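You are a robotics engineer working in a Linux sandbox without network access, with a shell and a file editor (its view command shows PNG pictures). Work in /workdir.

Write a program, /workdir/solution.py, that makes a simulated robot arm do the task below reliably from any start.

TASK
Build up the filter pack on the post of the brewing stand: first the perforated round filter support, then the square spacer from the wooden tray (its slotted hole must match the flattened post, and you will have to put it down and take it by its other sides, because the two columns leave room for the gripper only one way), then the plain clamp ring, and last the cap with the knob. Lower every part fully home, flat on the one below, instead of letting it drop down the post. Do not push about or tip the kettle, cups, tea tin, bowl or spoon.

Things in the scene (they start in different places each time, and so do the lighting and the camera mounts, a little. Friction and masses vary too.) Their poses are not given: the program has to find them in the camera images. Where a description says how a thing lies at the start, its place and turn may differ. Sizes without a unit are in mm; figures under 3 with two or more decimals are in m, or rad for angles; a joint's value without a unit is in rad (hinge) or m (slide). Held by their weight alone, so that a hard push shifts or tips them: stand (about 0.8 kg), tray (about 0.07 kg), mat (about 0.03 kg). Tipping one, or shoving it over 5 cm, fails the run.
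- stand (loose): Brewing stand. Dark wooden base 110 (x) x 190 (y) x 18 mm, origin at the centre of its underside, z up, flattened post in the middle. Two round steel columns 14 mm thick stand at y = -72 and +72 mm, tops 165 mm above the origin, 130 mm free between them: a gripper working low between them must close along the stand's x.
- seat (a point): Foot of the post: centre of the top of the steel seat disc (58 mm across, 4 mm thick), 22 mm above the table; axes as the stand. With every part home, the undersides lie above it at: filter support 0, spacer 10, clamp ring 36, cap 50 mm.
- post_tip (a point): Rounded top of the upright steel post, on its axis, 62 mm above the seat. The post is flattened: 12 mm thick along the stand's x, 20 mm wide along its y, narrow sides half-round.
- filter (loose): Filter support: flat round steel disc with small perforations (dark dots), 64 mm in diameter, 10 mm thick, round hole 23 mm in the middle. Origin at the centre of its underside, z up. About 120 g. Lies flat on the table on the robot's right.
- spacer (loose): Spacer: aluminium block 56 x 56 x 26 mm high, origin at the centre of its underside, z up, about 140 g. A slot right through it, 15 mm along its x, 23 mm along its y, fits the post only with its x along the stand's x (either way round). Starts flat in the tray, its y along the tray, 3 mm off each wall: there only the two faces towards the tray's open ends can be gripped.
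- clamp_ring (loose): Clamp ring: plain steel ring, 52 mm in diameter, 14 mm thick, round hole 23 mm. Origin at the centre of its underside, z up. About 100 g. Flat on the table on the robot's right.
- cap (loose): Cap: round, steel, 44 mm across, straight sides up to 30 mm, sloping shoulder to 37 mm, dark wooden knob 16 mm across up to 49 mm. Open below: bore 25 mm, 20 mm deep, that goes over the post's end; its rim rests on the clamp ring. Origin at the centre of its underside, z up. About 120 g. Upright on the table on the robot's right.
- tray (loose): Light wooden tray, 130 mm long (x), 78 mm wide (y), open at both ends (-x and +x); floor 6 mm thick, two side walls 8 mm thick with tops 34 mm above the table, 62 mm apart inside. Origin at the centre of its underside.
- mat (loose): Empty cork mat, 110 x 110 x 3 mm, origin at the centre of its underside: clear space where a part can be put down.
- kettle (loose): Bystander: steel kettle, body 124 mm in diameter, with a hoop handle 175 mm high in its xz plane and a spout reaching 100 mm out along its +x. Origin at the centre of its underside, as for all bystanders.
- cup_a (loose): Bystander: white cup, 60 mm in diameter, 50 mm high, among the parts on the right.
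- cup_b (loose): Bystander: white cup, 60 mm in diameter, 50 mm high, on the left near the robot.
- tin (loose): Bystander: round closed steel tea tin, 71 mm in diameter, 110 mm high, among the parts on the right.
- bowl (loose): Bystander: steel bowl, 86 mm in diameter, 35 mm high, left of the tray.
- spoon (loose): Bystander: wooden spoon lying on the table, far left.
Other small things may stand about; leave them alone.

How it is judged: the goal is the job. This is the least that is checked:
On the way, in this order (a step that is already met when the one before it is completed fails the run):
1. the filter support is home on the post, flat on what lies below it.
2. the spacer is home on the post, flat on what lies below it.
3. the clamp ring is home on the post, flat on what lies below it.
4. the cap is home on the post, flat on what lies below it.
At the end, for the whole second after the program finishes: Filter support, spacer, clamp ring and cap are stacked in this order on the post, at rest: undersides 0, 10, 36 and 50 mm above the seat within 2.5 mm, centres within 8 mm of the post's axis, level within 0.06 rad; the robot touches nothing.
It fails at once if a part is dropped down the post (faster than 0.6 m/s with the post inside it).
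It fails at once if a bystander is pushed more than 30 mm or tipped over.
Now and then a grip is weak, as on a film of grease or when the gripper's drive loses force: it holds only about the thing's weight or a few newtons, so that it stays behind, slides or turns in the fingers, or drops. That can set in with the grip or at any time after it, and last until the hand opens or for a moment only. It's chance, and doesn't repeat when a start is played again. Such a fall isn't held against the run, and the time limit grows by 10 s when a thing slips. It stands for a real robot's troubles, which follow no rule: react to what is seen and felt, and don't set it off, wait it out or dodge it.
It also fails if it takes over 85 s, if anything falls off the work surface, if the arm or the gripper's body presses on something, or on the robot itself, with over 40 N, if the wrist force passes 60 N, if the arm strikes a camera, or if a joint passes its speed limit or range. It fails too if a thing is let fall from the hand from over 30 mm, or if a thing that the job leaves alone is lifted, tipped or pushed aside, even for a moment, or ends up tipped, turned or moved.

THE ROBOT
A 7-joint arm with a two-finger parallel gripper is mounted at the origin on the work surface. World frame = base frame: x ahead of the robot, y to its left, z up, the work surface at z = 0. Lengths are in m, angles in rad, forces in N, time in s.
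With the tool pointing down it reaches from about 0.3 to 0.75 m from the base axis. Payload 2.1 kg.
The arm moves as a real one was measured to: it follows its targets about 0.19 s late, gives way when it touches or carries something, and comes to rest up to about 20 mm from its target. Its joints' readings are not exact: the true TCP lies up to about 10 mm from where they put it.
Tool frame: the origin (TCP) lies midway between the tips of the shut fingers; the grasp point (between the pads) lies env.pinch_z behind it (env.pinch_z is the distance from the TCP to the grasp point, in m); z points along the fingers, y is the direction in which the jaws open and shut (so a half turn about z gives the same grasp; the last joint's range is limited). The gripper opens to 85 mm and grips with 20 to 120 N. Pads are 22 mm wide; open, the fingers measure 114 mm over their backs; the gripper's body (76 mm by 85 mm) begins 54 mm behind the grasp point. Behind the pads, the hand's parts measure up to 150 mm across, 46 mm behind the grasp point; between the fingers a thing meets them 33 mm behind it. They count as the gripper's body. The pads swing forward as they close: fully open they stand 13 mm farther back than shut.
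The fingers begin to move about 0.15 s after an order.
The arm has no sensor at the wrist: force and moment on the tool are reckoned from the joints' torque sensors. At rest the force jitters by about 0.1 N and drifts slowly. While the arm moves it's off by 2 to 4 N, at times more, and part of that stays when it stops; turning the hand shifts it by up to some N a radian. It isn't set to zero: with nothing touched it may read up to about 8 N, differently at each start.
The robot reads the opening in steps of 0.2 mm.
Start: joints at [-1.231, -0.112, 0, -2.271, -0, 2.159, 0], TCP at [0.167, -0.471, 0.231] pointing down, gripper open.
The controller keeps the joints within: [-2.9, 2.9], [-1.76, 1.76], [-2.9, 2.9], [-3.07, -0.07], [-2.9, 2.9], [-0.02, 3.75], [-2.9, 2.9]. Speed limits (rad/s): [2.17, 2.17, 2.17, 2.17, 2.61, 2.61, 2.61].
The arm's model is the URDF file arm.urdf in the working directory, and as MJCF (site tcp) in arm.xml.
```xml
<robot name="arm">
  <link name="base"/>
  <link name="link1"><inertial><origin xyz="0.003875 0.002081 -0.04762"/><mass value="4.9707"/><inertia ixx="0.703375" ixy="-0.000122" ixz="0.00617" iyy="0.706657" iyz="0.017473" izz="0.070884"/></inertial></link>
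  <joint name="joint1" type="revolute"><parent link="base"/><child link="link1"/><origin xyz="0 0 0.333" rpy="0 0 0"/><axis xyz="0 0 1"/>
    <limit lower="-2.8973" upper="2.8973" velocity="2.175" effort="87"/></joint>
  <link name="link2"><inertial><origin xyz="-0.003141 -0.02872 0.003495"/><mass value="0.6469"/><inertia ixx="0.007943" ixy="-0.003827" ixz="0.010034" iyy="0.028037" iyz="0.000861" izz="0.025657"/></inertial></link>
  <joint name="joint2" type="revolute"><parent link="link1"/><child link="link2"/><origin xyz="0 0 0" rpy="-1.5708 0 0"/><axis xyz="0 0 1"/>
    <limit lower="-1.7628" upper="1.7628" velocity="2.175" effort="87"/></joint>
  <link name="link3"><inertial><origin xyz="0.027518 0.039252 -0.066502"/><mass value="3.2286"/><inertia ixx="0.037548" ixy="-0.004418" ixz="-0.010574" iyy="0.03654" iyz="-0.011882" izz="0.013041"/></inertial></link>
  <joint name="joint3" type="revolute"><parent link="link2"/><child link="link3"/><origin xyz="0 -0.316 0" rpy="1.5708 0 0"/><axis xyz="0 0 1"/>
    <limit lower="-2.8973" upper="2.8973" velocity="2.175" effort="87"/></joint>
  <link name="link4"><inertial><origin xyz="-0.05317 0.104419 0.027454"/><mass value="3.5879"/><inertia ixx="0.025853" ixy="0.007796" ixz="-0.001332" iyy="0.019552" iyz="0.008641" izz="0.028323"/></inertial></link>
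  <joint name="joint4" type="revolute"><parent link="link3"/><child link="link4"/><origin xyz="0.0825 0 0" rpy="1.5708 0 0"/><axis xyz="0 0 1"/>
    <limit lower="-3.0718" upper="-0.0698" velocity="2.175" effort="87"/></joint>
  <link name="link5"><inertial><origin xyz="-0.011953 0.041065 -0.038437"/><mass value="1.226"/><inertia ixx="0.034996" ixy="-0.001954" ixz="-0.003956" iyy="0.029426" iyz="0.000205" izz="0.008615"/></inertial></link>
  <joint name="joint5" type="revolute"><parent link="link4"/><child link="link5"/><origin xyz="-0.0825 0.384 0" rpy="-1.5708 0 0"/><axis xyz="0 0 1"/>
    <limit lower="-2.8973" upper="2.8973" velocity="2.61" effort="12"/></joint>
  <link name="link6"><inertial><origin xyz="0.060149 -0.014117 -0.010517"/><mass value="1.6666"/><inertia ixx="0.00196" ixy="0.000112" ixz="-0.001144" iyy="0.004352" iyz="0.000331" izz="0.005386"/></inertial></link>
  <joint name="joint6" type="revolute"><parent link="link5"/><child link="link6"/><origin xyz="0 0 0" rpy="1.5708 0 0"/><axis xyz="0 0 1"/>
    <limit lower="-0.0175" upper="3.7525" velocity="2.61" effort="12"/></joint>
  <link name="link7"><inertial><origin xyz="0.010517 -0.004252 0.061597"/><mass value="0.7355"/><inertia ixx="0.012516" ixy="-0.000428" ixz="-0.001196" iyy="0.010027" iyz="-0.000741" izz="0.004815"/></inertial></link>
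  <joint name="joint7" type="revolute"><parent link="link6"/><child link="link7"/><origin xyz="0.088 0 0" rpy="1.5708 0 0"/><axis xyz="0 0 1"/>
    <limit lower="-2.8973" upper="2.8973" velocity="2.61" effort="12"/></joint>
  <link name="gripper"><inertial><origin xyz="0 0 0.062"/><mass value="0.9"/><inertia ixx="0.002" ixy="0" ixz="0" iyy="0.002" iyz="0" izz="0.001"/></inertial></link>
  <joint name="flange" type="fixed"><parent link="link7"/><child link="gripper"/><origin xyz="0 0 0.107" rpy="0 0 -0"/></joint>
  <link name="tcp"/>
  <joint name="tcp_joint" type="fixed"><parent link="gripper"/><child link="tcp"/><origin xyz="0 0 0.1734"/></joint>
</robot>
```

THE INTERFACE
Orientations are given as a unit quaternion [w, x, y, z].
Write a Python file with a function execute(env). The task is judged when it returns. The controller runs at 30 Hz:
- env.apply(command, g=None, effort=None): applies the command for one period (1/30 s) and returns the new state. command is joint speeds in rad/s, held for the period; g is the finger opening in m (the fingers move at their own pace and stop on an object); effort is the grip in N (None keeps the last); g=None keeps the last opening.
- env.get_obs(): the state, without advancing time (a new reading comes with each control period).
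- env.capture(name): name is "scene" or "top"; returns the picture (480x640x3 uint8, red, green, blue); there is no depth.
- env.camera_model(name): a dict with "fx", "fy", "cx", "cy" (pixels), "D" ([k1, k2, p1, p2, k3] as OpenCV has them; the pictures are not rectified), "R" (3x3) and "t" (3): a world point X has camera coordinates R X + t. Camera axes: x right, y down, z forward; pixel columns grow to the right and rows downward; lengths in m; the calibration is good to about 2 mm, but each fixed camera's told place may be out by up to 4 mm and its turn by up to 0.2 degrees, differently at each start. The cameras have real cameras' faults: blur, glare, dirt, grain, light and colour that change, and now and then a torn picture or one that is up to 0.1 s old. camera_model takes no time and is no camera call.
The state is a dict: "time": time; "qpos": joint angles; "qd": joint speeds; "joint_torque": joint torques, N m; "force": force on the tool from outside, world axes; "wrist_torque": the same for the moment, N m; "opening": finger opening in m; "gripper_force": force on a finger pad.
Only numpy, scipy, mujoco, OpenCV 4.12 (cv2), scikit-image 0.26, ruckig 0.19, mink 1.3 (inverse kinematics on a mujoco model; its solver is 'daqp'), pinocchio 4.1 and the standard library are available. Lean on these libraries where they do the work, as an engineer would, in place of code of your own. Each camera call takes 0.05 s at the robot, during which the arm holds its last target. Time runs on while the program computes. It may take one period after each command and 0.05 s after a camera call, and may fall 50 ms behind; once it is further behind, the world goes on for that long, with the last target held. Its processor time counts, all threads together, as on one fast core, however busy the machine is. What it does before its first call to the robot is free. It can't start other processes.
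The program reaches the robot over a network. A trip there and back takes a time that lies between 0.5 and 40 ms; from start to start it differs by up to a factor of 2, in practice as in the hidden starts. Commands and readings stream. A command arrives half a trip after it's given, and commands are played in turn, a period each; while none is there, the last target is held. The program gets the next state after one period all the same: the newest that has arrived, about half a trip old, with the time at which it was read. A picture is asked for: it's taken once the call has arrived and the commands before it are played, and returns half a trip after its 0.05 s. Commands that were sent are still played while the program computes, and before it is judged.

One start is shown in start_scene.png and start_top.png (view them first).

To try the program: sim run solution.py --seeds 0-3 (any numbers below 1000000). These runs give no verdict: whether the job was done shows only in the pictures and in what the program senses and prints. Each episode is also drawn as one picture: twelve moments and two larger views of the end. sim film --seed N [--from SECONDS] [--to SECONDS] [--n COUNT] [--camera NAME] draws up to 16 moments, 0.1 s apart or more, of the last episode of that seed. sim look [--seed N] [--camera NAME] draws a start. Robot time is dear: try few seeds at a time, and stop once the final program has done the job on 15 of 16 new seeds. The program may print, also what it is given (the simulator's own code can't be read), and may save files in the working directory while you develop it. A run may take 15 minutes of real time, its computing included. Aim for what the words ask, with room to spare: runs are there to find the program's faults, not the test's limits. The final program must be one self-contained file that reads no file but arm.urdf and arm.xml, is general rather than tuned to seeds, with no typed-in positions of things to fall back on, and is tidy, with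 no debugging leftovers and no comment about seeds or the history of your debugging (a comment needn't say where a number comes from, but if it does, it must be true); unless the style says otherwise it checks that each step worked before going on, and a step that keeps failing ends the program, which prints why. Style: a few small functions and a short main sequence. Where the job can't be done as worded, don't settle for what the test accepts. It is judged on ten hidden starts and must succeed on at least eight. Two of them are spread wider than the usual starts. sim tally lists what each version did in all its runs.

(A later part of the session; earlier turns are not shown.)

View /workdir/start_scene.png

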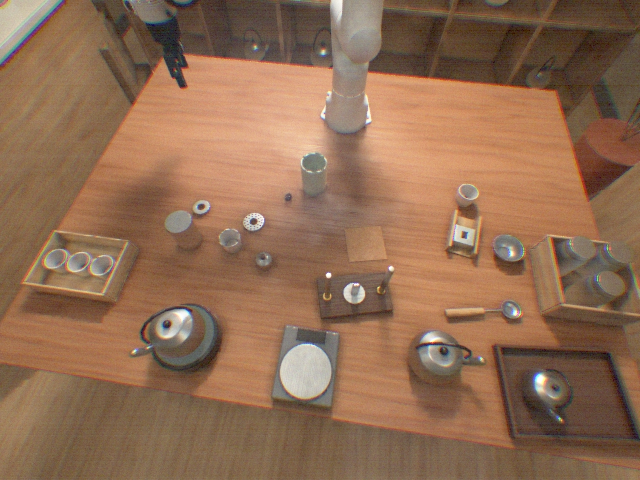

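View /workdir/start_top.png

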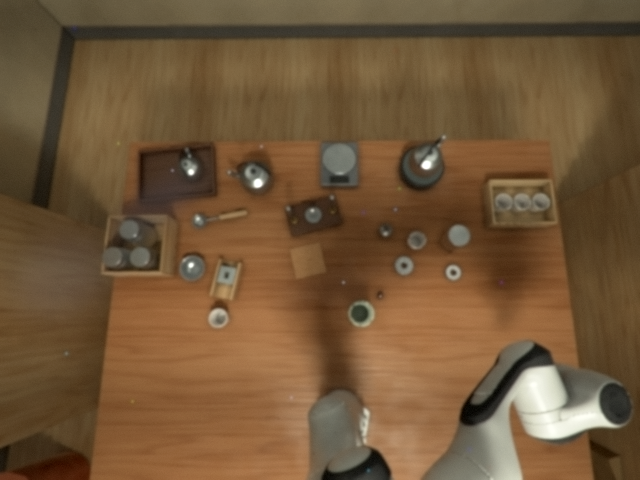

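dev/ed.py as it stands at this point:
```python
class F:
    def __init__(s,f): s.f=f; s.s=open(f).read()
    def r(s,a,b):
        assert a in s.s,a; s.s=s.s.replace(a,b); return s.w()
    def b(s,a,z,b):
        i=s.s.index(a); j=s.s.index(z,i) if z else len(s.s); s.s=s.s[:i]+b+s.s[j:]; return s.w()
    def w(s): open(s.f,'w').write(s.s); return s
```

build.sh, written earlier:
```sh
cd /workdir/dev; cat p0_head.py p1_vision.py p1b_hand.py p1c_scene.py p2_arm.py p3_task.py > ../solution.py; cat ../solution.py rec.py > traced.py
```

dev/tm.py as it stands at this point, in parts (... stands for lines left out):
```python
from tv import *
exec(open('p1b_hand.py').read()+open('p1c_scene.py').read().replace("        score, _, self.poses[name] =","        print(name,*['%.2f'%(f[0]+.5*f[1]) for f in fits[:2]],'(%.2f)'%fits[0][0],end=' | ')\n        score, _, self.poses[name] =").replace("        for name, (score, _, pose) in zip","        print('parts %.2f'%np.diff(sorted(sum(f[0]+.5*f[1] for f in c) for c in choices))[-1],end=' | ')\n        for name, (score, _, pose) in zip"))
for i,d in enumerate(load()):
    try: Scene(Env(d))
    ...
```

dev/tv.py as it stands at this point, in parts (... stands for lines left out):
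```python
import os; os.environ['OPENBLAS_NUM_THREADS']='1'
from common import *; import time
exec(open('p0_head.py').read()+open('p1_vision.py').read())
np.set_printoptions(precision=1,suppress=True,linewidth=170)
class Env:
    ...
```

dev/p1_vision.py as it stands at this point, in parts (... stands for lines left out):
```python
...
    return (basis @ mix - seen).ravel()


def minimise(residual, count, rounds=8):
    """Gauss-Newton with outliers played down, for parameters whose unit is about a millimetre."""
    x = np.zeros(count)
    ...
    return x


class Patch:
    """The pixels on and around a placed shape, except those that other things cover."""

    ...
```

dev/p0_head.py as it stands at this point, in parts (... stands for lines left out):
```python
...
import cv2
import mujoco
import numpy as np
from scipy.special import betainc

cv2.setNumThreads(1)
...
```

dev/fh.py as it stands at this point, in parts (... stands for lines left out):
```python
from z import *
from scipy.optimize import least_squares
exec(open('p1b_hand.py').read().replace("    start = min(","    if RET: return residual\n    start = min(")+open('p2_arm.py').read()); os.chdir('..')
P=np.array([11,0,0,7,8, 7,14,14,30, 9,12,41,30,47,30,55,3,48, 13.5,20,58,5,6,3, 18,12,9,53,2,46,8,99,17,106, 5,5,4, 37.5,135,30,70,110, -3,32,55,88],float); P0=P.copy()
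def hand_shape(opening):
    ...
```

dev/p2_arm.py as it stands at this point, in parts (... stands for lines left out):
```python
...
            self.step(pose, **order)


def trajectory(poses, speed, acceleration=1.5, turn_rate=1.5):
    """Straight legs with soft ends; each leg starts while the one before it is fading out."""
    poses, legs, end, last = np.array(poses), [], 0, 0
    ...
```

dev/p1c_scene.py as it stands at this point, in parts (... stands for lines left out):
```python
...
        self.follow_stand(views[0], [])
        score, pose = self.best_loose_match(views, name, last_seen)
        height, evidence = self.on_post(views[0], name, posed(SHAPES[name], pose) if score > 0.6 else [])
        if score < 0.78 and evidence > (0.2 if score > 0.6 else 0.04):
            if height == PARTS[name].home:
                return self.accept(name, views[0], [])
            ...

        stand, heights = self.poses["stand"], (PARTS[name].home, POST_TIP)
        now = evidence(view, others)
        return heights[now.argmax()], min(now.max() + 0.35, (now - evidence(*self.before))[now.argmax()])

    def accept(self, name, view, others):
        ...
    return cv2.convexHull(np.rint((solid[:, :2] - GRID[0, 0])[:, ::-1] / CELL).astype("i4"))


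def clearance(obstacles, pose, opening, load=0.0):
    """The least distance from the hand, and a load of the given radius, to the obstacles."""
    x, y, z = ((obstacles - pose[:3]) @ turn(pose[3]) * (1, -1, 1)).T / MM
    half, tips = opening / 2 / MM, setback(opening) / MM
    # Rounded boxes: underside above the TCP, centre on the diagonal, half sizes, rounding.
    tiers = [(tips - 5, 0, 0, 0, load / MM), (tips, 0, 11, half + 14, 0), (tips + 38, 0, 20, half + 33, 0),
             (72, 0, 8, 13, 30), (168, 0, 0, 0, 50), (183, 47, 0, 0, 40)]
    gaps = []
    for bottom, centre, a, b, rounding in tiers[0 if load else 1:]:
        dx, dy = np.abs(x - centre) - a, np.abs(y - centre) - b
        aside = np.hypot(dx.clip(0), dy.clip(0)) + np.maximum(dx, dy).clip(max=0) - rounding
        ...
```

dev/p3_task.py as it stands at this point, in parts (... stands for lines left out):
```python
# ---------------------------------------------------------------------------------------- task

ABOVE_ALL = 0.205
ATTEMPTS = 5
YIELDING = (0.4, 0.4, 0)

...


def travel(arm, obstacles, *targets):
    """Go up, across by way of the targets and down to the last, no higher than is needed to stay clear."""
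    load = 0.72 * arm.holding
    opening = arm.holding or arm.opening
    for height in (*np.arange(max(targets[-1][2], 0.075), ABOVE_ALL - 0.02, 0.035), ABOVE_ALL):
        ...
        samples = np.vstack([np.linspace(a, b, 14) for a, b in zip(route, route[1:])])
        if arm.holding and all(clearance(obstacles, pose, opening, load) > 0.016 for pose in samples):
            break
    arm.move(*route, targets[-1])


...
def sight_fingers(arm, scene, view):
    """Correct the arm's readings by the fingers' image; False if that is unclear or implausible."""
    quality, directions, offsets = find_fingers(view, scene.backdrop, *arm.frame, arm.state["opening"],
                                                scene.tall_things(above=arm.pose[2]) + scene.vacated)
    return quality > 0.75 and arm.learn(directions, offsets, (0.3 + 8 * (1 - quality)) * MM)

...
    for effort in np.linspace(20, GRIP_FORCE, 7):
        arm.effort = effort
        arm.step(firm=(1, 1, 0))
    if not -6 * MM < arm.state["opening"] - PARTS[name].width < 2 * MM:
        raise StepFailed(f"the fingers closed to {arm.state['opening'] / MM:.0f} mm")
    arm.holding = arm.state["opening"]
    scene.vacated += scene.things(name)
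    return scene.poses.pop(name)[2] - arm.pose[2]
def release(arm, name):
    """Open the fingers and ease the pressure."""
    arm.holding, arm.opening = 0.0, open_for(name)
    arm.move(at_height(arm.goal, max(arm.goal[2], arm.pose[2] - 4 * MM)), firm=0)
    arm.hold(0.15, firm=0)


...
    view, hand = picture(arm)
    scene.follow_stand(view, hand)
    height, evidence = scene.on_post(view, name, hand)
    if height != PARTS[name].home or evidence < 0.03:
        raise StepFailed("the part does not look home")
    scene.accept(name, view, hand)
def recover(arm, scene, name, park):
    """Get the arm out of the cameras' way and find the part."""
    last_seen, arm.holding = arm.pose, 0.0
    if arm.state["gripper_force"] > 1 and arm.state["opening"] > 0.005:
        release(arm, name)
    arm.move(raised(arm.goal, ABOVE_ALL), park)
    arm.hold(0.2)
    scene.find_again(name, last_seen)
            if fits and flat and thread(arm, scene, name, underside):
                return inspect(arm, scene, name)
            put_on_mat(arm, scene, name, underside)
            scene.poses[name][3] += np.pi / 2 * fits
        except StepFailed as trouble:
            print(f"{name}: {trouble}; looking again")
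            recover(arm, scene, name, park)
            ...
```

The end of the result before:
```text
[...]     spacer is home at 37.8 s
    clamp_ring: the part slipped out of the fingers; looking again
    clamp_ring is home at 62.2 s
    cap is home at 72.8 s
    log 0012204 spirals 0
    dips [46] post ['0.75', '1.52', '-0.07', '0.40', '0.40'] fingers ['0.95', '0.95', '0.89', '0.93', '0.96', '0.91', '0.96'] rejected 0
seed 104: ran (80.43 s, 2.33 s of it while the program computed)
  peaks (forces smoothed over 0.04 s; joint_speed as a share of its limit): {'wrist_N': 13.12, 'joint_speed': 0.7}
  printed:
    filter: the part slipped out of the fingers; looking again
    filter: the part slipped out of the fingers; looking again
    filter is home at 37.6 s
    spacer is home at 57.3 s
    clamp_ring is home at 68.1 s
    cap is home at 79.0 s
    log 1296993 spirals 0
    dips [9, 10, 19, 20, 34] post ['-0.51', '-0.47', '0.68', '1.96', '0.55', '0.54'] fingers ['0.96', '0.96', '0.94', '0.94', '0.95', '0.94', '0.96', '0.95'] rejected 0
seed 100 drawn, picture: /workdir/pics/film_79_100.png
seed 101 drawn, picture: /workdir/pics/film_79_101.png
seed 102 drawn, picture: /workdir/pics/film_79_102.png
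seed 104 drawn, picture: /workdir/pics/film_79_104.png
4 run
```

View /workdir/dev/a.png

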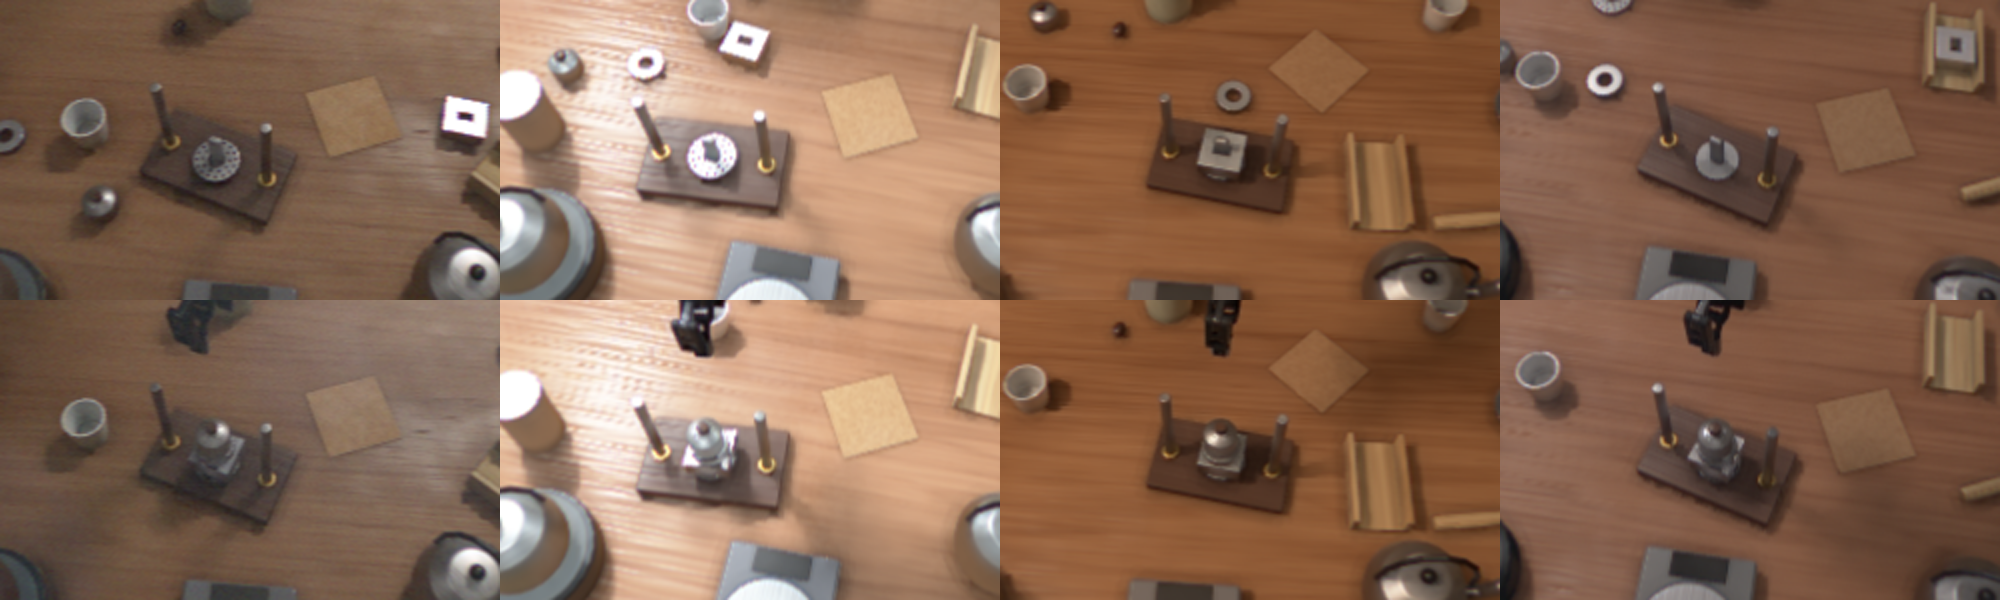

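```bash
cd /workdir/dev; cat > cmp.py <<'E'
import sys
from tv import *
exec(open('p1b_hand.py').read()+open('p1c_scene.py').read())
t=time.process_time(); P=np.array([[s.poses[n] for n in('stand','filter','spacer','clamp_ring','cap','mat')] for s in (Scene(Env(d)) for d in load())]); np.save(sys.argv[1],P); print((time.process_time()-t)/48)
E
python cmp.py old.npy; python - <<'E'
from ed import F
v=F('p1_vision.py')
v.b("def minimise","class Patch",'''def minimise(residual, count):
    """Robust least squares over parameters whose unit is about a millimetre, starting from zero."""
    def slopes(x):
        return np.stack([(residual(x + step) - residual(x - step)) / 2 for step in np.eye(count)], 1)

    start = np.zeros(count)
    return least_squares(residual, start, slopes, loss="soft_l1", f_scale=2 * residual(start).std() + 1e-9,
                         x_scale=4, max_nfev=10, ftol=1e-4).x


''')
F('p0_head.py').r("from scipy.special","from scipy.optimize import least_squares\nfrom scipy.special")
a=F('p2_arm.py')
a.b("def trajectory(",None,'''def trajectory(poses, speed=0.5, acceleration=1.1, turn_rate=1.8):
    """One pose per period: legs that arc about the base, each starting while the one before it fades out."""
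    x, y, z, yaw = np.transpose(poses)
    polar = np.c_[np.hypot(x, y), np.arctan2(y, x), z, yaw]
    legs, end, last = [], 0, 0
    for a, b in zip(polar, polar[1:]):
        out, around, up, about = b - a
        length, twist = np.linalg.norm([out, around * (a[0] + b[0]) / 2, up]), abs(about - around)
        if length + twist > 1e-6:
            time = max(1.75 * length / speed, np.sqrt(5 * length / acceleration), 1.75 * twist / turn_rate, 0.3)
            start = end - 0.3 * min(last, time)
            legs.append((start, time, b - a))
            end, last = start + time, time
    t = np.arange(DT, end + 1.5 * DT, DT)[:, None]
    radius, bearing, z, yaw = sum((change * betainc(2.6, 2.6, np.clip((t - start) / time, 0, 1))
                                   for start, time, change in legs), np.tile(polar[0], t.shape)).T
    return np.c_[radius * np.cos(bearing), radius * np.sin(bearing), z, yaw]


''')
s=F('p1c_scene.py')
s.b("Part = ","POST_TIP",'''# home: underside above the table; grip: fingertips above the underside; shows: least change it makes to the stand's image
Part = namedtuple("Part", "width height home grip shows")
PARTS = {"filter": Part(0.064, 0.010, 0.022, 0.0015, 0.12),
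         "spacer": Part(0.056, 0.026, 0.032, 0.004, 0.25),
         "clamp_ring": Part(0.052, 0.014, 0.058, 0.002, 0.01),
         "cap": Part(0.044, 0.049, 0.072, 0.004, 0.06)}
''')
s.r("        return heights[now.argmax()], min(now.max() + 0.35, (now - evidence(*self.before))[now.argmax()])","        perched = int(now[1] > now[0] + 0.2)\n        return heights[perched], min(now[perched] + 0.45, (now - evidence(*self.before))[perched])")
s.r("evidence > (0.2 if score > 0.6 else 0.04)","evidence > PARTS[name].shows + 0.12 * (score > 0.6)")
t=F('p3_task.py')
t.r("evidence < 0.03","evidence < PARTS[name].shows").r("ATTEMPTS = 5","ATTEMPTS = 6")
t.r('''    if arm.state["gripper_force"] > 1 and arm.state["opening"] > 0.005:
        release(arm, name)
''','')
t.b('    if not -6 * MM < arm.state','    scene.vacated','''    width = arm.state["opening"]
    if not -6 * MM < width - PARTS[name].width < 2 * MM:
        release(arm, name)
        raise StepFailed(f"the fingers closed to {width / MM:.0f} mm")
    arm.holding = width
''')
t.r("            scene.poses[name][3] += np.pi / 2 * fits\n",'''            if fits or not flat:
                raise StepFailed("the part would not go home as it was held")
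''')
t.b("    load = 0.72","    arm.move(*route",'''    lower = np.arange(max(targets[-1][2], 0.075), ABOVE_ALL - 0.02, 0.035) if arm.holding else []
    for height in (*lower, ABOVE_ALL):
        route = [raised(pose, height) for pose in (arm.goal, *targets)]
        if all(clearance(obstacles, pose, arm.holding, loaded=True) > 0.016 for pose in trajectory(route)[::2]):
            break
''').r("down to the last, no higher than is needed to stay clear.","down to the last.  A part is carried as low as is safe.")
t.r("    arm.move(at_height(arm.goal, max(arm.goal[2], arm.pose[2] - 4 * MM)), firm=0)\n    arm.hold(0.15, firm=0)","""    for z in np.linspace(arm.goal[2], max(arm.goal[2], arm.pose[2] - 4 * MM), 8):
        arm.step(at_height(arm.goal, z), firm=0)
    arm.hold(0.2, firm=0)""")
s=F('p1c_scene.py').r("load=0.0):","loaded=False):").r("and a load of the given radius,","and the part in it if loaded,").r("load / MM)","1.45 * half)").r("tiers[0 if load else","tiers[0 if loaded else")
E
python cmp.py new.npy; python -c "
import numpy as np; np.set_printoptions(precision=2,suppress=True); d=(np.load('new.npy')-np.load('old.npy'))*1e3; print(abs(d).max(0),d.std(0))"; sh build.sh; cat ../solution.py
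```

```text
1.4614505902291668
1.5980078208125
[[ 0.28  0.08  0.    2.16]
 [ 0.5   0.25  0.    0.  ]
 [ 0.71  0.55  0.   25.73]
 [ 0.18  0.24  0.    0.  ]
 [ 0.58  0.27  0.    0.  ]
 [ 0.62  0.66  0.   11.21]] [[0.07 0.03 0.   0.66]
 [0.09 0.07 0.   0.  ]
 [0.15 0.13 0.   6.73]
 [0.06 0.06 0.   0.  ]
 [0.13 0.11 0.   0.  ]
 [0.16 0.21 0.   3.63]]
"""Stack filter support, spacer, clamp ring and cap on the post of the brewing stand.

Things are found by matching their shapes in both cameras.  The scene camera also watches the
fingers, which together with touch corrects the error of the joint readings.  Parts are threaded on
by feel.  Lengths are in m, except in the shape and template tables, which are in mm.
"""
from collections import deque, namedtuple
from itertools import accumulate, combinations, product

import cv2
import mujoco
import numpy as np
from scipy.optimize import least_squares
from scipy.special import betainc

cv2.setNumThreads(1)
MM = 1e-3
DT = 1 / 30
UP = np.array([0.0, 0.0, 1.0])


class StepFailed(Exception):
    """A step did not have the effect it should have had."""


def turn(yaw):
    c, s = np.cos(yaw), np.sin(yaw)
    return np.array([[c, -s, 0], [s, c, 0], [0, 0, 1]])


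def wrap(angle, period=2 * np.pi):
    return (angle + period / 2) % period - period / 2


# ---------------------------------------------------------------------------------------- shapes
# A shape is a list of layers, painted in order.  A layer has one colour and consists of convex
# solids, each given by its corners.  A pose is [x, y, z, yaw].

def cylinder(radius, *heights, y=0):
    a = np.linspace(0, 2 * np.pi, 24, endpoint=False)
    return np.vstack([np.c_[radius * np.cos(a), y + radius * np.sin(a), 0 * a + z] for z in heights]) * MM


def box(length, width, *heights, y=0):
    return np.array([(i * length / 2, y + j * width / 2, z) for z in heights for i in (-1, 1) for j in (-1, 1)]) * MM


def layers(*solids):
    return [s if isinstance(s, list) else [s] for s in solids]


def pair(solid, y, *size):
    return [solid(*size, y=-y), solid(*size, y=y)]


def post(foot):
    return np.vstack(pair(cylinder, 4, 6, foot, 82))


SHAPES = {
    "stand": layers(box(110, 190, 0, 18), box(110, 190, 18), cylinder(29, 18, 22), cylinder(29, 22),
                    pair(cylinder, 72, 12, 18, 26), pair(cylinder, 72, 7, 26, 165), pair(cylinder, 72, 7, 165),
                    post(22)),
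    "filter": layers(cylinder(32, 0, 10), cylinder(32, 10), cylinder(11.5, 10)),
    "clamp_ring": layers(cylinder(26, 0, 14), cylinder(26, 14), cylinder(11.5, 14)),
    "cap": layers(cylinder(22, 0, 30), np.vstack([cylinder(22, 30), cylinder(12, 37)]), cylinder(7.5, 38, 47)),
    "spacer": layers(box(56, 56, 0, 26), box(56, 56, 26), box(15, 23, 26)),
    "tray": layers(box(130, 78, 0, 6), pair(box, 35, 130, 8, 0, 34), box(56, 56, 6, 32), box(56, 56, 32),
                   box(23, 15, 32), pair(box, 35, 130, 8, 34)),
    "mat": layers(box(110, 110, 0, 3), box(110, 110, 3)),
    "cup": layers(np.vstack([cylinder(24, 0), cylinder(30, 50)]), cylinder(30, 50), cylinder(26, 50)),
    "tin": layers(cylinder(35.5, 0, 110), cylinder(35.5, 110)),
}

# A template is a list of (colour feature, height, [(outline, value), ...]) on a ground of zero.
LIGHT, GREY, YELLOW = range(3)
TEMPLATES = {
    "stand": [(LIGHT, 20, [(box(110, 190, 0), -1), (cylinder(29, 0), 0.3)]),
              (GREY, 22, [(box(110, 190, 0), 0.2), (cylinder(29, 0), 1)])],
    "filter": [(GREY, 10, [(cylinder(32, 0), 1), (cylinder(11.5, 0), 0.2)])],
    "clamp_ring": [(GREY, 14, [(cylinder(26, 0), 1), (cylinder(11.5, 0), 0.2)])],
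    "cap": [(GREY, 32, [(cylinder(21, 0), 1)])],
    "spacer": [(GREY, 26, [(box(56, 56, 0), 1), (box(15, 23, 0), 0.5)])],
    "tray": [(GREY, 32, [(box(56, 56, 0), 1)]), (YELLOW, 25, [(box(130, 78, 0), 1), (box(56, 56, 0), 0.5)]),
             (LIGHT, 32, [(box(130, 78, 0), 1), (box(130, 62, 0), 0.3), (box(56, 56, 0), 1.3), (box(23, 15, 0), 0)])],
    "mat": [(YELLOW, 3, [(box(110, 110, 0), 1)]), (LIGHT, 3, [(box(110, 110, 0), 1)])],
    "cup": [(GREY, 48, [(cylinder(30, 0), 1)]), (LIGHT, 48, [(cylinder(30, 0), 1), (cylinder(22, 0), 0.5)])],
    "tin": [(GREY, 110, [(cylinder(35.5, 0), 1)])],
    "bowl": [(GREY, 33, [(cylinder(43, 0), 1)])],
    "kettle": [(GREY, 95, [(cylinder(52, 0), 1)])],
    "trinket": [(LIGHT, 12, [(cylinder(12, 0), -1)])],
}
YAW_PERIOD = {"stand": np.pi, "tray": np.pi, "spacer": np.pi / 2, "mat": np.pi / 2}


# ---------------------------------------------------------------------------------------- vision

CELL = 3 * MM
GRID = np.stack(np.meshgrid(np.arange(0.15, 0.90, CELL), np.arange(-0.66, 0.66, CELL), indexing="ij"), -1)
COLOUR_AXES = np.array([[0, 1, 0], [-1, 0, 1], [-0.6, 1, -0.4]], "f4")
FAINT = (0.05, 0.03, 0.005)
FRINGE = {"scene": 0.0071, "top": 0.0}
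COLOUR_WEIGHTS = {"scene": (0.4, 1, 1.5), "top": (0.15, 1, 1.5)}
BLUR = {"scene": 0.7, "top": 1.4}


class View:
    """A picture with its camera model, and its colours relative to the table's."""

    def __init__(self, env, name, shift=(0, 0, 0)):
        self.name, self.camera = name, dict(env.camera_model(name))
        self.camera["t"] = self.camera["t"] + self.camera["R"] @ shift
        self.centre = -self.camera["R"].T @ self.camera["t"]
        a, b, c = (env.capture(name) for _ in range(3))
        self.rgb = np.maximum(np.minimum(a, b), np.minimum(np.maximum(a, b), c))  # the median drops a torn picture
        for channel, sign in ((0, -1), (2, 1)):
            zoom = cv2.getRotationMatrix2D((319.5, 239.5), 0, 1 + sign * FRINGE[name])
            self.rgb[..., channel] = cv2.warpAffine(self.rgb[..., channel].copy(), zoom, (640, 480),
                                                    flags=cv2.INTER_CUBIC, borderMode=cv2.BORDER_REPLICATE)
        table = cv2.medianBlur(cv2.resize(self.rgb, (160, 120), interpolation=cv2.INTER_AREA), 21)
        self.ratio = (self.rgb + np.float32(4)) / cv2.resize(table + np.float32(4), (640, 480))
        self.features = cv2.transform(np.log(self.ratio), COLOUR_AXES)

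    def project(self, points):
        c = self.camera
        local = points @ c["R"].T + c["t"]
        xy = local[..., :2] / local[..., 2:]
        r2 = (xy ** 2).sum(-1, keepdims=True)
        return xy * (1 + c["D"][0] * r2 + c["D"][1] * r2 ** 2) * (c["fx"], c["fy"]) + (c["cx"], c["cy"])

    def plan(self, image, height):
        """An image of this camera's on the cells of GRID, as if everything lay at this height."""
        pixels = self.project(np.dstack([GRID, np.full(GRID.shape[:2], height)])).astype("f4")
        return cv2.remap(image, pixels, None, cv2.INTER_LINEAR)

    def uncovered(self, shape):
        """The pixels that a placed shape leaves free."""
        free = np.ones((480, 640), "u1")
        for solid in sum(shape, []):
            cv2.fillConvexPoly(free, cv2.convexHull(np.rint(self.project(solid)).astype("i4")), 0)
        return cv2.erode(free, None, iterations=round(1.5 * BLUR[self.name])) > 0

    def paint(self, shape, corner, size):
        """The share of each pixel of a window that each layer of a placed shape covers."""
        label = np.zeros(4 * size[::-1], "u1")
        for index, layer in enumerate(shape, 1):
            for solid in layer:
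                outline = np.rint(16 * (4 * (self.project(solid) - corner) + 1.5)).astype("i4")
                cv2.fillConvexPoly(label, cv2.convexHull(outline), index, shift=4)
        masks = (cv2.resize((label == i + 1).astype("f4"), size, interpolation=cv2.INTER_AREA) for i in range(len(shape)))
        return np.stack([cv2.GaussianBlur(m, (0, 0), BLUR[self.name]) for m in masks], -1)

    def window(self, shape, margin=7):
        pixels = self.project(np.vstack(sum(shape, [])))
        corner = np.clip(pixels.min(0) - margin, 0, (630, 470)).astype(int)
        end = np.clip(pixels.max(0) + margin, corner + 10, (640, 480)).astype(int)
        return corner, end - corner, np.s_[corner[1]:end[1], corner[0]:end[0]]


def placed(shape, position, rotation):
    return [[solid @ rotation.T + position for solid in layer] for layer in shape]


def posed(shape, pose):
    return placed(shape, pose[:3], turn(pose[3]))


def near(position, radius):
    return np.hypot(GRID[..., 0] - position[0], GRID[..., 1] - position[1]) < radius


def stencil(outlines, yaw):
    turned = [(outline @ turn(yaw).T)[:, 1::-1] / CELL for outline, _ in outlines]
    half = np.abs(turned[0]).max(0).astype(int) + 5
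    fine = np.zeros(4 * (2 * half[::-1] + 1), "f4")
    for points, (_, value) in zip(turned, outlines):
        cv2.fillConvexPoly(fine, cv2.convexHull(np.rint(4 * (points + half) + 1.5).astype("i4")), value)
    return cv2.GaussianBlur(cv2.resize(fine, 2 * half + 1, interpolation=cv2.INTER_AREA), (0, 0), 1.0)


def correlate(plan, template, floor):
    """Normalised correlation, faded out where the contrast is below the floor."""
    mean = cv2.blur(plan, template.shape[::-1])
    variance = cv2.blur(plan * plan, template.shape[::-1]) - mean ** 2
    kernel = (template - template.mean()) / (template.std() * template.size)
    return cv2.filter2D(plan, -1, kernel) / np.sqrt(variance + floor ** 2)


def search(views, name, region, known, level=0.0, count=1):
    """The best (score, pose) matches of a thing's template in a region, looking past the known shapes."""
    yaws = np.arange(0, YAW_PERIOD.get(name, 0.1), np.pi / 12)
    scores, weights = 0, 0.02
    for view in views:
        free = view.uncovered(known).astype("f4")
        for feature, height, outlines in TEMPLATES[name]:
            plan, visible = cv2.split(view.plan(np.dstack([view.features[..., feature] * free, free]), level + height * MM))
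            weight = cv2.blur(visible, (17, 17)) ** 4
            match = np.array([correlate(plan, stencil(outlines, yaw), FAINT[feature]) for yaw in yaws])
            scores += weight * (np.abs(match) if name == "mat" else match)  # cork looks lighter or darker than the table
            weights += weight
    best, found = np.where(region, scores.max(0) / weights, -1), []
    for _ in range(count):
        i, j = np.unravel_index(best.argmax(), best.shape)
        found.append((best[i, j], np.r_[GRID[i, j], level, yaws[scores[:, i, j].argmax()]]))
        best[near(GRID[i, j], 0.04)] = -1
    return found


def misfit(basis, seen):
    """What is left of the seen values after the best mix of the basis columns."""
    mix = np.linalg.solve(basis.T @ basis + 1e-3 * np.eye(basis.shape[1]), basis.T @ seen)
    return (basis @ mix - seen).ravel()


def minimise(residual, count):
    """Robust least squares over parameters whose unit is about a millimetre, starting from zero."""
    def slopes(x):
        return np.stack([(residual(x + step) - residual(x - step)) / 2 for step in np.eye(count)], 1)

    start = np.zeros(count)
    return least_squares(residual, start, slopes, loss="soft_l1", f_scale=2 * residual(start).std() + 1e-9,
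                         x_scale=4, max_nfev=10, ftol=1e-4).x


class Patch:
    """The pixels on and around a placed shape, except those that other things cover."""

    def __init__(self, view, shape, others):
        self.view = view
        self.corner, self.size, crop = view.window(shape)
        self.used = cv2.dilate(view.paint(shape, self.corner, self.size).sum(-1), np.ones((7, 7))) > 0.2
        self.used &= view.uncovered(others)[crop]
        self.seen = cv2.transform(np.sqrt(view.ratio[crop]), COLOUR_AXES)[self.used] * COLOUR_WEIGHTS[view.name]
        self.ground = np.c_[np.argwhere(self.used) / self.size[::-1], np.ones(len(self.seen))]

    def residual(self, shape):
        """What a placed shape leaves unexplained, whatever the colours of its layers."""
        return misfit(np.c_[self.view.paint(shape, self.corner, self.size)[self.used], self.ground], self.seen)


def refine(view, shape, pose, others, turns=False):
    """Fit a shape to the picture; returns the share of the picture explained and the pose."""
    patch = Patch(view, posed(shape, pose), others)
    if len(patch.seen) < 50:
        return 0.0, pose
    moves = np.diag([MM, MM, MM, 0.02])[[0, 1, 3] if turns else [0, 1]]
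    best = pose + minimise(lambda x: patch.residual(posed(shape, pose + x @ moves)), len(moves)) @ moves
    return 1 - patch.residual(posed(shape, best)).var() / patch.seen.var(0).mean(), best


def visible_share(view, shape, others):
    return view.uncovered(others)[~view.uncovered(shape)].mean()


def setback(opening):
    """How far the fingertips stand behind the TCP: they swing on links 57.5 mm long."""
    return 57.2 * MM - np.sqrt((57.5 * MM) ** 2 - (opening / 2 - 5.7 * MM) ** 2)


def hand_shape(opening):
    """The outline of the black gripper in the tool frame, as one layer."""
    def link(xs, *outline):
        return np.array([(x, y, z) for y, z in outline for x in xs]) * MM

    y, z = opening / 2 / MM, -setback(opening) / MM
    swing = 0.826 - np.arcsin((y - 5.7) / 57.5)
    ky, kz = 30.6 + 31.7 * np.cos(swing), -107.7 + 31.7 * np.sin(swing)
    strut = (y + 6.5, z - 53.8), (y - 2.7, z - 50.1), (6.2, -93.5), (19.3, -105.1)
    finger = [link((-9, 9), (y + 0.6, z), (y + 11.5, z - 5.8), (y + 8.4, z - 37), (y + 0.6, z - 37)),
              link((-8.3, 8.3), (y + 7, z - 13.4), (y + 14, z - 30), (y + 14, z - 42), (y + 3, z - 42)),
              link((-11.2, 11.2), (y + 2, z - 40), (y + 30, z - 45.2), (y + 31, z - 51.3), (y + 2, z - 45.4)),
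              link((-12.4, 12.4), (y + 30, z - 45.2), (y + 21, z - 54.6), (ky - 6.7, kz - 4), (ky + 6.2, kz - 1.8)),
              link((-3.3, 3.3), (ky, kz + 5.8), (ky + 2, kz - 2.7), (30, -114), (28, -102)),
              link((4.5, 14.5), *strut), link((-4.5, -14.5), *strut)]
    body = [np.vstack([cylinder(37.5, -173, -133), box(28, 68, -104.5)]), box(33, 58, -115, -82)]
    return [[solid - 2 * MM * UP for solid in finger + [solid * (1, -1, 1) for solid in finger] + body]]


WRIST = [[cylinder(52, -168, -330), box(70, 60, -185, -235, y=66) @ turn(-np.pi / 4).T]]


def find_fingers(view, backdrop, position, rotation, opening, others):
    """Fit the gripper's outline against a picture without it.

    Returns the share explained, two directions across the line of sight and the offsets along them.
    """
    across = np.linalg.svd([position - view.centre])[2][1:]
    hand = hand_shape(opening)
    around = placed([pair(box, opening / 2 / MM + 12, 50, 56, 12, -70)], position, rotation)
    corner, size, crop = view.window(around)
    used = (~view.uncovered(around) & view.uncovered(placed(WRIST, position, rotation) + others))[crop]
    if used.sum() < 600:
        return 0.0, across, np.zeros(2)
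    seen, empty = view.rgb[crop][used] * 1.0, backdrop.rgb[crop][used] * 1.0
    shading = np.c_[np.argwhere(used) / size[::-1], np.ones(len(seen))][:, None].repeat(3, 1)

    def residual(x):
        cover = view.paint(placed(hand, position + x @ across * MM, rotation), corner, size)[used][..., None]
        basis = [(1 - cover) * empty[..., None] * shading, (1 - cover) * np.eye(3),
< truncated lines 313-645 >
...ettle(self, tolerance, patience=1.0):
        """Wait until the TCP rests at its goal."""
        calm = 0
        for _ in range(round(patience / DT)):
            self.step()
            calm = calm + 1 if np.all(np.abs(self.pose - self.goal)[:3] < tolerance) else 0
            if calm == 3:
                break

    def lower(self, floor, speed=0.03, firm=(1, 1, 0)):
        """Go down until something bears the tool (True), or else to the height of the floor (False)."""
        heights, unloaded = deque(maxlen=5), self.state["force"][2]
        while self.pose[2] > floor:
            heights.append(self.pose[2])
            lag, load = self.pose[2] - self.goal[2], self.state["force"][2] - unloaded
            pressing = (lag > PRESS and load > 4) or lag > 1.8 * PRESS
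            if pressing and len(heights) == 5 and np.ptp(heights) < 0.5 * MM:
                return True
            self.sink(0 if lag > 1.8 * PRESS else speed, firm)
        return False

    def sink(self, speed, firm):
        """One period of straight descent, easing towards the given speed."""
        now = -self.kinematics(self.q)[2][2] @ self.speed
        self.step(self.goal - (0, 0, np.clip(speed, now - 0.3 * DT, now + 0.3 * DT) * DT, 0), firm)
        self.check_grip()

    def move(self, *poses, speed=0.5, firm=1):
        """Go smoothly through poses; brake along the path if the part is lost."""
        path = trajectory([self.goal, *poses], speed)
        if np.any(np.hypot(path[:, 0], path[:, 1]) > reach_at(path[:, 2]) + 0.005):
            raise StepFailed("the way leads out of reach")
        joints = np.array(list(accumulate(path[::3], lambda q, pose: self.joints_for(pose, q), initial=self.q)))
        index, pace = -1.0, 1 / max(1, np.abs(np.diff(joints, axis=0) / (3 * DT * 0.9 * TOP_SPEED)).max())
        while index < len(path) - 1 and pace > 0:
            index += pace
            self.step([np.interp(index, np.arange(len(path)), column) for column in path.T], firm)
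            pace -= 0.1 * self.lost_part()
        self.check_grip()


def reach_at(height):
    """How far from the base axis the downward tool gets with the elbow still a little bent."""
    return 0.088 + np.sqrt(0.70 ** 2 - (height - 0.053) ** 2)


def trajectory(poses, speed=0.5, acceleration=1.1, turn_rate=1.8):
    """One pose per period: legs that arc about the base, each starting while the one before it fades out."""
    x, y, z, yaw = np.transpose(poses)
    polar = np.c_[np.hypot(x, y), np.arctan2(y, x), z, yaw]
    legs, end, last = [], 0, 0
    for a, b in zip(polar, polar[1:]):
        out, around, up, about = b - a
        length, twist = np.linalg.norm([out, around * (a[0] + b[0]) / 2, up]), abs(about - around)
        if length + twist > 1e-6:
            time = max(1.75 * length / speed, np.sqrt(5 * length / acceleration), 1.75 * twist / turn_rate, 0.3)
            start = end - 0.3 * min(last, time)
            legs.append((start, time, b - a))
            end, last = start + time, time
    t = np.arange(DT, end + 1.5 * DT, DT)[:, None]
    radius, bearing, z, yaw = sum((change * betainc(2.6, 2.6, np.clip((t - start) / time, 0, 1))
                                   for start, time, change in legs), np.tile(polar[0], t.shape)).T
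    return np.c_[radius * np.cos(bearing), radius * np.sin(bearing), z, yaw]


# ---------------------------------------------------------------------------------------- task

ABOVE_ALL = 0.205
ATTEMPTS = 6
YIELDING = (0.4, 0.4, 0)


def at_height(pose, z):
    return np.r_[pose[:2], z, pose[3]]


def raised(pose, z):
    """The pose at another height, drawn in as far as the shorter reach up there demands."""
    return np.r_[pose[:2] * min(1, reach_at(z) / np.hypot(*pose[:2])), z, pose[3]]


def wrist_angle(pose):
    return np.arctan2(pose[1], pose[0]) - pose[3]


def facing(arm, position, yaw):
    """The pose with this yaw, or a half turn from it, that is easiest on the last joint."""
    poses = [np.r_[position, yaw + k * np.pi] for k in range(-4, 5)]
    return min((p for p in poses if abs(wrist_angle(p)) < 2.5),
               key=lambda p: abs(wrist_angle(p) - wrist_angle(arm.goal)))


def travel(arm, obstacles, *targets):
    """Go up, across by way of the targets and down to the last.  A part is carried as low as is safe."""
    lower = np.arange(max(targets[-1][2], 0.075), ABOVE_ALL - 0.02, 0.035) if arm.holding else []
    for height in (*lower, ABOVE_ALL):
        route = [raised(pose, height) for pose in (arm.goal, *targets)]
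        if all(clearance(obstacles, pose, arm.holding, loaded=True) > 0.016 for pose in trajectory(route)[::2]):
            break
    arm.move(*route, targets[-1])


def picture(arm):
    """A scene picture with the arm at rest, and the shape that the hand covers in it."""
    arm.settle(2 * MM, 0.5)
    view = View(arm.env, "scene")
    arm.state = arm.env.get_obs()
    return view, placed(hand_shape(arm.state["opening"]) + WRIST, *arm.frame)


def sight_fingers(arm, scene, view):
    """Correct the arm's readings by the fingers' image; False if that is unclear or implausible."""
    quality, directions, offsets = find_fingers(view, scene.backdrop, *arm.frame, arm.state["opening"],
                                                scene.tall_things(above=arm.pose[2]) + scene.vacated)
    return quality > 0.75 and arm.learn(directions, offsets, (0.3 + 8 * (1 - quality)) * MM)


def calibrate(arm, scene):
    """Swing in over the table, showing the fingers to the camera until two sightings in a row agree."""
    agreeing = 0
    for bearing in np.arange(-0.65, 0.7, 0.22):
        arm.move(np.r_[0.55 * turn(bearing)[:2, 0], ABOVE_ALL, bearing - 0.8])
        agreeing = agreeing + 1 if sight_fingers(arm, scene, picture(arm)[0]) else 0
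        if agreeing == 2:
            return
        if agreeing == 0:
            arm.doubt = np.diag(ERROR_SPREAD ** 2)
    raise StepFailed("the fingers cannot be made out in the scene camera")


def look(arm, scene, name):
    """Hovering over a part: sight the fingers once more, and see if the part or the stand has moved."""
    view, hand = picture(arm)
    sight_fingers(arm, scene, view)
    scene.follow_stand(view, hand)
    scene.follow(view, name, hand + scene.tall_things())


def open_for(name):
    return min(PARTS[name].width + 0.018, 0.085)


def choose_grip(arm, scene, name):
    """The roomiest tool pose at a part, and whether the part can go on the post when so held."""
    pose, opening, obstacles = scene.poses[name], open_for(name), scene.obstacles(name)
    position = pose[:3] - setback(opening) * UP
    if name == "spacer":
        fitting, other = (facing(arm, position, pose[3] + yaw) for yaw in (np.pi / 2, 0))
        fits = clearance(obstacles, fitting, opening) >= min(0.005, clearance(obstacles, other, opening))
        return (fitting if fits else other), fits

    def merit(grip):
        turning = abs(wrist_angle(grip) - wrist_angle(arm.goal)) + abs(wrap(grip[3] - scene.poses["stand"][3] - np.pi / 2, np.pi))
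        return min(clearance(obstacles, grip, opening), 0.025) - 0.001 * turning

    return max((facing(arm, position, yaw) for yaw in np.arange(0, np.pi, np.pi / 24)), key=merit), True


def approach(arm, scene, name, grip):
    """Bring the open hand over a part.  If it has just put the part down, it only has to turn."""
    obstacles, arm.opening = scene.obstacles(name), open_for(name)
    if clearance(obstacles, grip, arm.opening) < 0:
        raise StepFailed(f"there is no room for the fingers beside the {name}")
    if np.linalg.norm((grip - arm.goal)[:3]) < 0.02:
        hover = grip + (0, 0, PARTS[name].height + 0.02, 0)
        return arm.move(at_height(arm.goal, hover[2]), hover)
    hover = grip + (0, 0, 0.09, 0)
    while clearance(obstacles, hover, arm.opening) < 0.02:
        hover[2] += 0.01
    travel(arm, obstacles, hover)
    look(arm, scene, name)


def straddle(arm, scene, name, yaw):
    """Lower the fingers beside a part to gripping height; True if they felt the flat ground that it should lie on."""
    part, pose, tips = PARTS[name], scene.poses[name], setback(arm.state["opening"])
    reach = turn(yaw)[:, 1] * (arm.opening / 2 + 0.004)
    ground = scene.floor()[near(pose[:3] + reach, 0.008) | near(pose[:3] - reach, 0.008)].max()
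    touch = np.r_[pose[:2], max(ground, pose[2] - 0.006) - tips, yaw]
    margin = 0.004 + 2.5 * arm.height_doubt()
    arm.move(touch + (0, 0, part.height + 0.02, 0), touch + (0, 0, margin, 0), speed=0.2)
    touched = arm.lower(touch[2] - margin)
    flat = touched and arm.learn(UP[None], (touch - arm.pose)[2:3], 0.5 * MM)
    arm.relax()
    if touched:
        arm.move(at_height(touch, arm.pose[2] + tips + part.grip - setback(part.width)))
        arm.settle(0.8 * MM, 0.8)
    return flat


def close(arm, scene, name):
    """Grip a part, gently at first; returns how far its underside lies above the TCP."""
    arm.opening, arm.effort = PARTS[name].width - 0.015, 20
    arm.hold(0.4)
    for effort in np.linspace(20, GRIP_FORCE, 7):
        arm.effort = effort
        arm.step(firm=(1, 1, 0))
    width = arm.state["opening"]
    if not -6 * MM < width - PARTS[name].width < 2 * MM:
        release(arm, name)
        raise StepFailed(f"the fingers closed to {width / MM:.0f} mm")
    arm.holding = width
    scene.vacated += scene.things(name)
    return scene.poses.pop(name)[2] - arm.pose[2]


def release(arm, name):
    """Open the fingers and ease the pressure."""
    arm.holding, arm.opening = 0.0, open_for(name)
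    for z in np.linspace(arm.goal[2], max(arm.goal[2], arm.pose[2] - 4 * MM), 8):
        arm.step(at_height(arm.goal, z), firm=0)
    arm.hold(0.2, firm=0)


def put_on_mat(arm, scene, name, underside):
    """Put the held part down so that the hand has room to take it by its other sides."""
    obstacles, opening, mat = scene.obstacles(), open_for(name), scene.poses["mat"]
    position = np.r_[mat[:2], 3 * MM - underside]

    def merit(pose):
        room = min(clearance(obstacles, pose + (0, 0, 0, yaw), opening) for yaw in (0, np.pi / 2))
        turning = abs(pose[3] - arm.goal[3]) + 1.1 * abs(wrap(pose[3] - scene.poses["stand"][3], np.pi))
        return min(room, 0.02) - 0.002 * turning

    spot = max((facing(arm, position, yaw) for yaw in np.arange(0, np.pi, np.pi / 12)), key=merit)
    travel(arm, obstacles, spot + (0, 0, 0.03, 0))
    arm.lower(spot[2] - 0.012, 0.04)
    landed = arm.pose
    release(arm, name)
    if abs(landed[2] - spot[2]) > 8 * MM:
        raise StepFailed("the part had shifted in the fingers")
    scene.poses[name] = at_height(landed, 3 * MM)
    scene.vacated += scene.things(name)


def feel_for_hole(arm, centre, entered):
    """Slide the part over the post's tip in a widening spiral until it sinks to the given height."""
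    for t in np.arange(0, 4, DT):
        radius, angle = (2 * np.tanh(4 * t) + 1.8 * t) * MM, 7 * t
        depth = 0.8 * arm.goal[2] + 0.2 * (arm.pose[2] - 0.007)
        arm.step(at_height(centre, depth) + radius * np.array([np.cos(angle), np.sin(angle), 0, 0]), (1, 1, 0))
        arm.check_grip()
        if arm.pose[2] < entered:
            arm.move(at_height(arm.pose, arm.goal[2]), firm=0)
            return True
    return False


def press_flat(arm):
    """Press with a loose grip and a slight twisting, so that a part that has turned in the fingers lies down."""
    arm.effort, start = 20, arm.goal
    for t in np.linspace(0, 1, 24):
        depth = 0.8 * arm.goal[2] + 0.2 * (arm.pose[2] - 0.016)
        arm.step(at_height(start, depth) + (0, 0, 0, 0.04 * np.sin(4 * np.pi * t)), YIELDING)
        arm.check_grip()
    arm.effort = GRIP_FORCE
    arm.move(at_height(start, arm.pose[2] - PRESS), firm=YIELDING)


def seat(arm, home):
    """Lower the part down the post; True if it comes to bear near the TCP height that means home."""
    arm.lower(home + 0.012, 0.06, YIELDING)
    if not arm.lower(home - 0.008, 0.025, YIELDING):
        return False
    if arm.pose[2] > home + 0.0025:
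        press_flat(arm)
    return arm.pose[2] < home + 0.012  # a part that has slid down in the fingers gets home before the hand does


def thread(arm, scene, name, underside):
    """Carry the held part to the post, lower it home and let go; False if it had to be drawn off again."""
    stand, home = scene.poses["stand"], PARTS[name].home - underside
    tip = facing(arm, np.r_[stand[:2], POST_TIP - underside], stand[3] + np.pi / 2)
    over = tip + (0, 0, 0.03, 0)
    gateway = over - np.r_[0.1 * turn(wrap(stand[3], np.pi))[:, 0], 0]
    travel(arm, scene.obstacles(), gateway, over)
    arm.move(tip + (0, 0, 0.006, 0), speed=0.1)
    arm.settle(np.array([0.7, 0.7, 3]) * MM)

    entered = not arm.lower(tip[2] - 0.008, 0.025) or feel_for_hole(arm, tip, tip[2] - 0.007)
    if entered and seat(arm, home):
        release(arm, name)
        return True
    arm.move(at_height(arm.goal, over[2]), speed=0.1, firm=YIELDING)
    return False


def inspect(arm, scene, name):
    """Draw back and make sure that the part is home; note if the stand has shifted."""
    above = raised(arm.goal, ABOVE_ALL)
    arm.move(above, above - (0.08, 0, 0, 0))
    view, hand = picture(arm)
    scene.follow_stand(view, hand)
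    height, evidence = scene.on_post(view, name, hand)
    if height != PARTS[name].home or evidence < PARTS[name].shows:
        raise StepFailed("the part does not look home")
    scene.accept(name, view, hand)


def recover(arm, scene, name, park):
    """Get the arm out of the cameras' way and find the part."""
    last_seen, arm.holding = arm.pose, 0.0
    arm.move(raised(arm.goal, ABOVE_ALL), park)
    arm.hold(0.2)
    scene.find_again(name, last_seen)


def fit_part(arm, scene, name, park):
    """Get one part home, by way of the mat whenever it is not held right for the post."""
    for _ in range(ATTEMPTS):
        try:
            grip, fits = choose_grip(arm, scene, name)
            approach(arm, scene, name, grip)
            flat = straddle(arm, scene, name, grip[3])
            underside = close(arm, scene, name)
            if fits and flat and thread(arm, scene, name, underside):
                return inspect(arm, scene, name)
            put_on_mat(arm, scene, name, underside)
            if fits or not flat:
                raise StepFailed("the part would not go home as it was held")
        except StepFailed as trouble:
            print(f"{name}: {trouble}; looking again")
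            recover(arm, scene, name, park)
            if name in scene.stack:
                return
    raise StepFailed(f"the {name} is not home after {ATTEMPTS} grips")


def execute(env):
    arm = Arm(env)
    park = arm.goal
    try:
        scene = Scene(env)
        calibrate(arm, scene)
        for name in PARTS:
            fit_part(arm, scene, name, park)
            print(f"{name} is home at {arm.state['time']:.1f} s")
    except StepFailed as trouble:
        print(f"Stopping: {trouble}")
```

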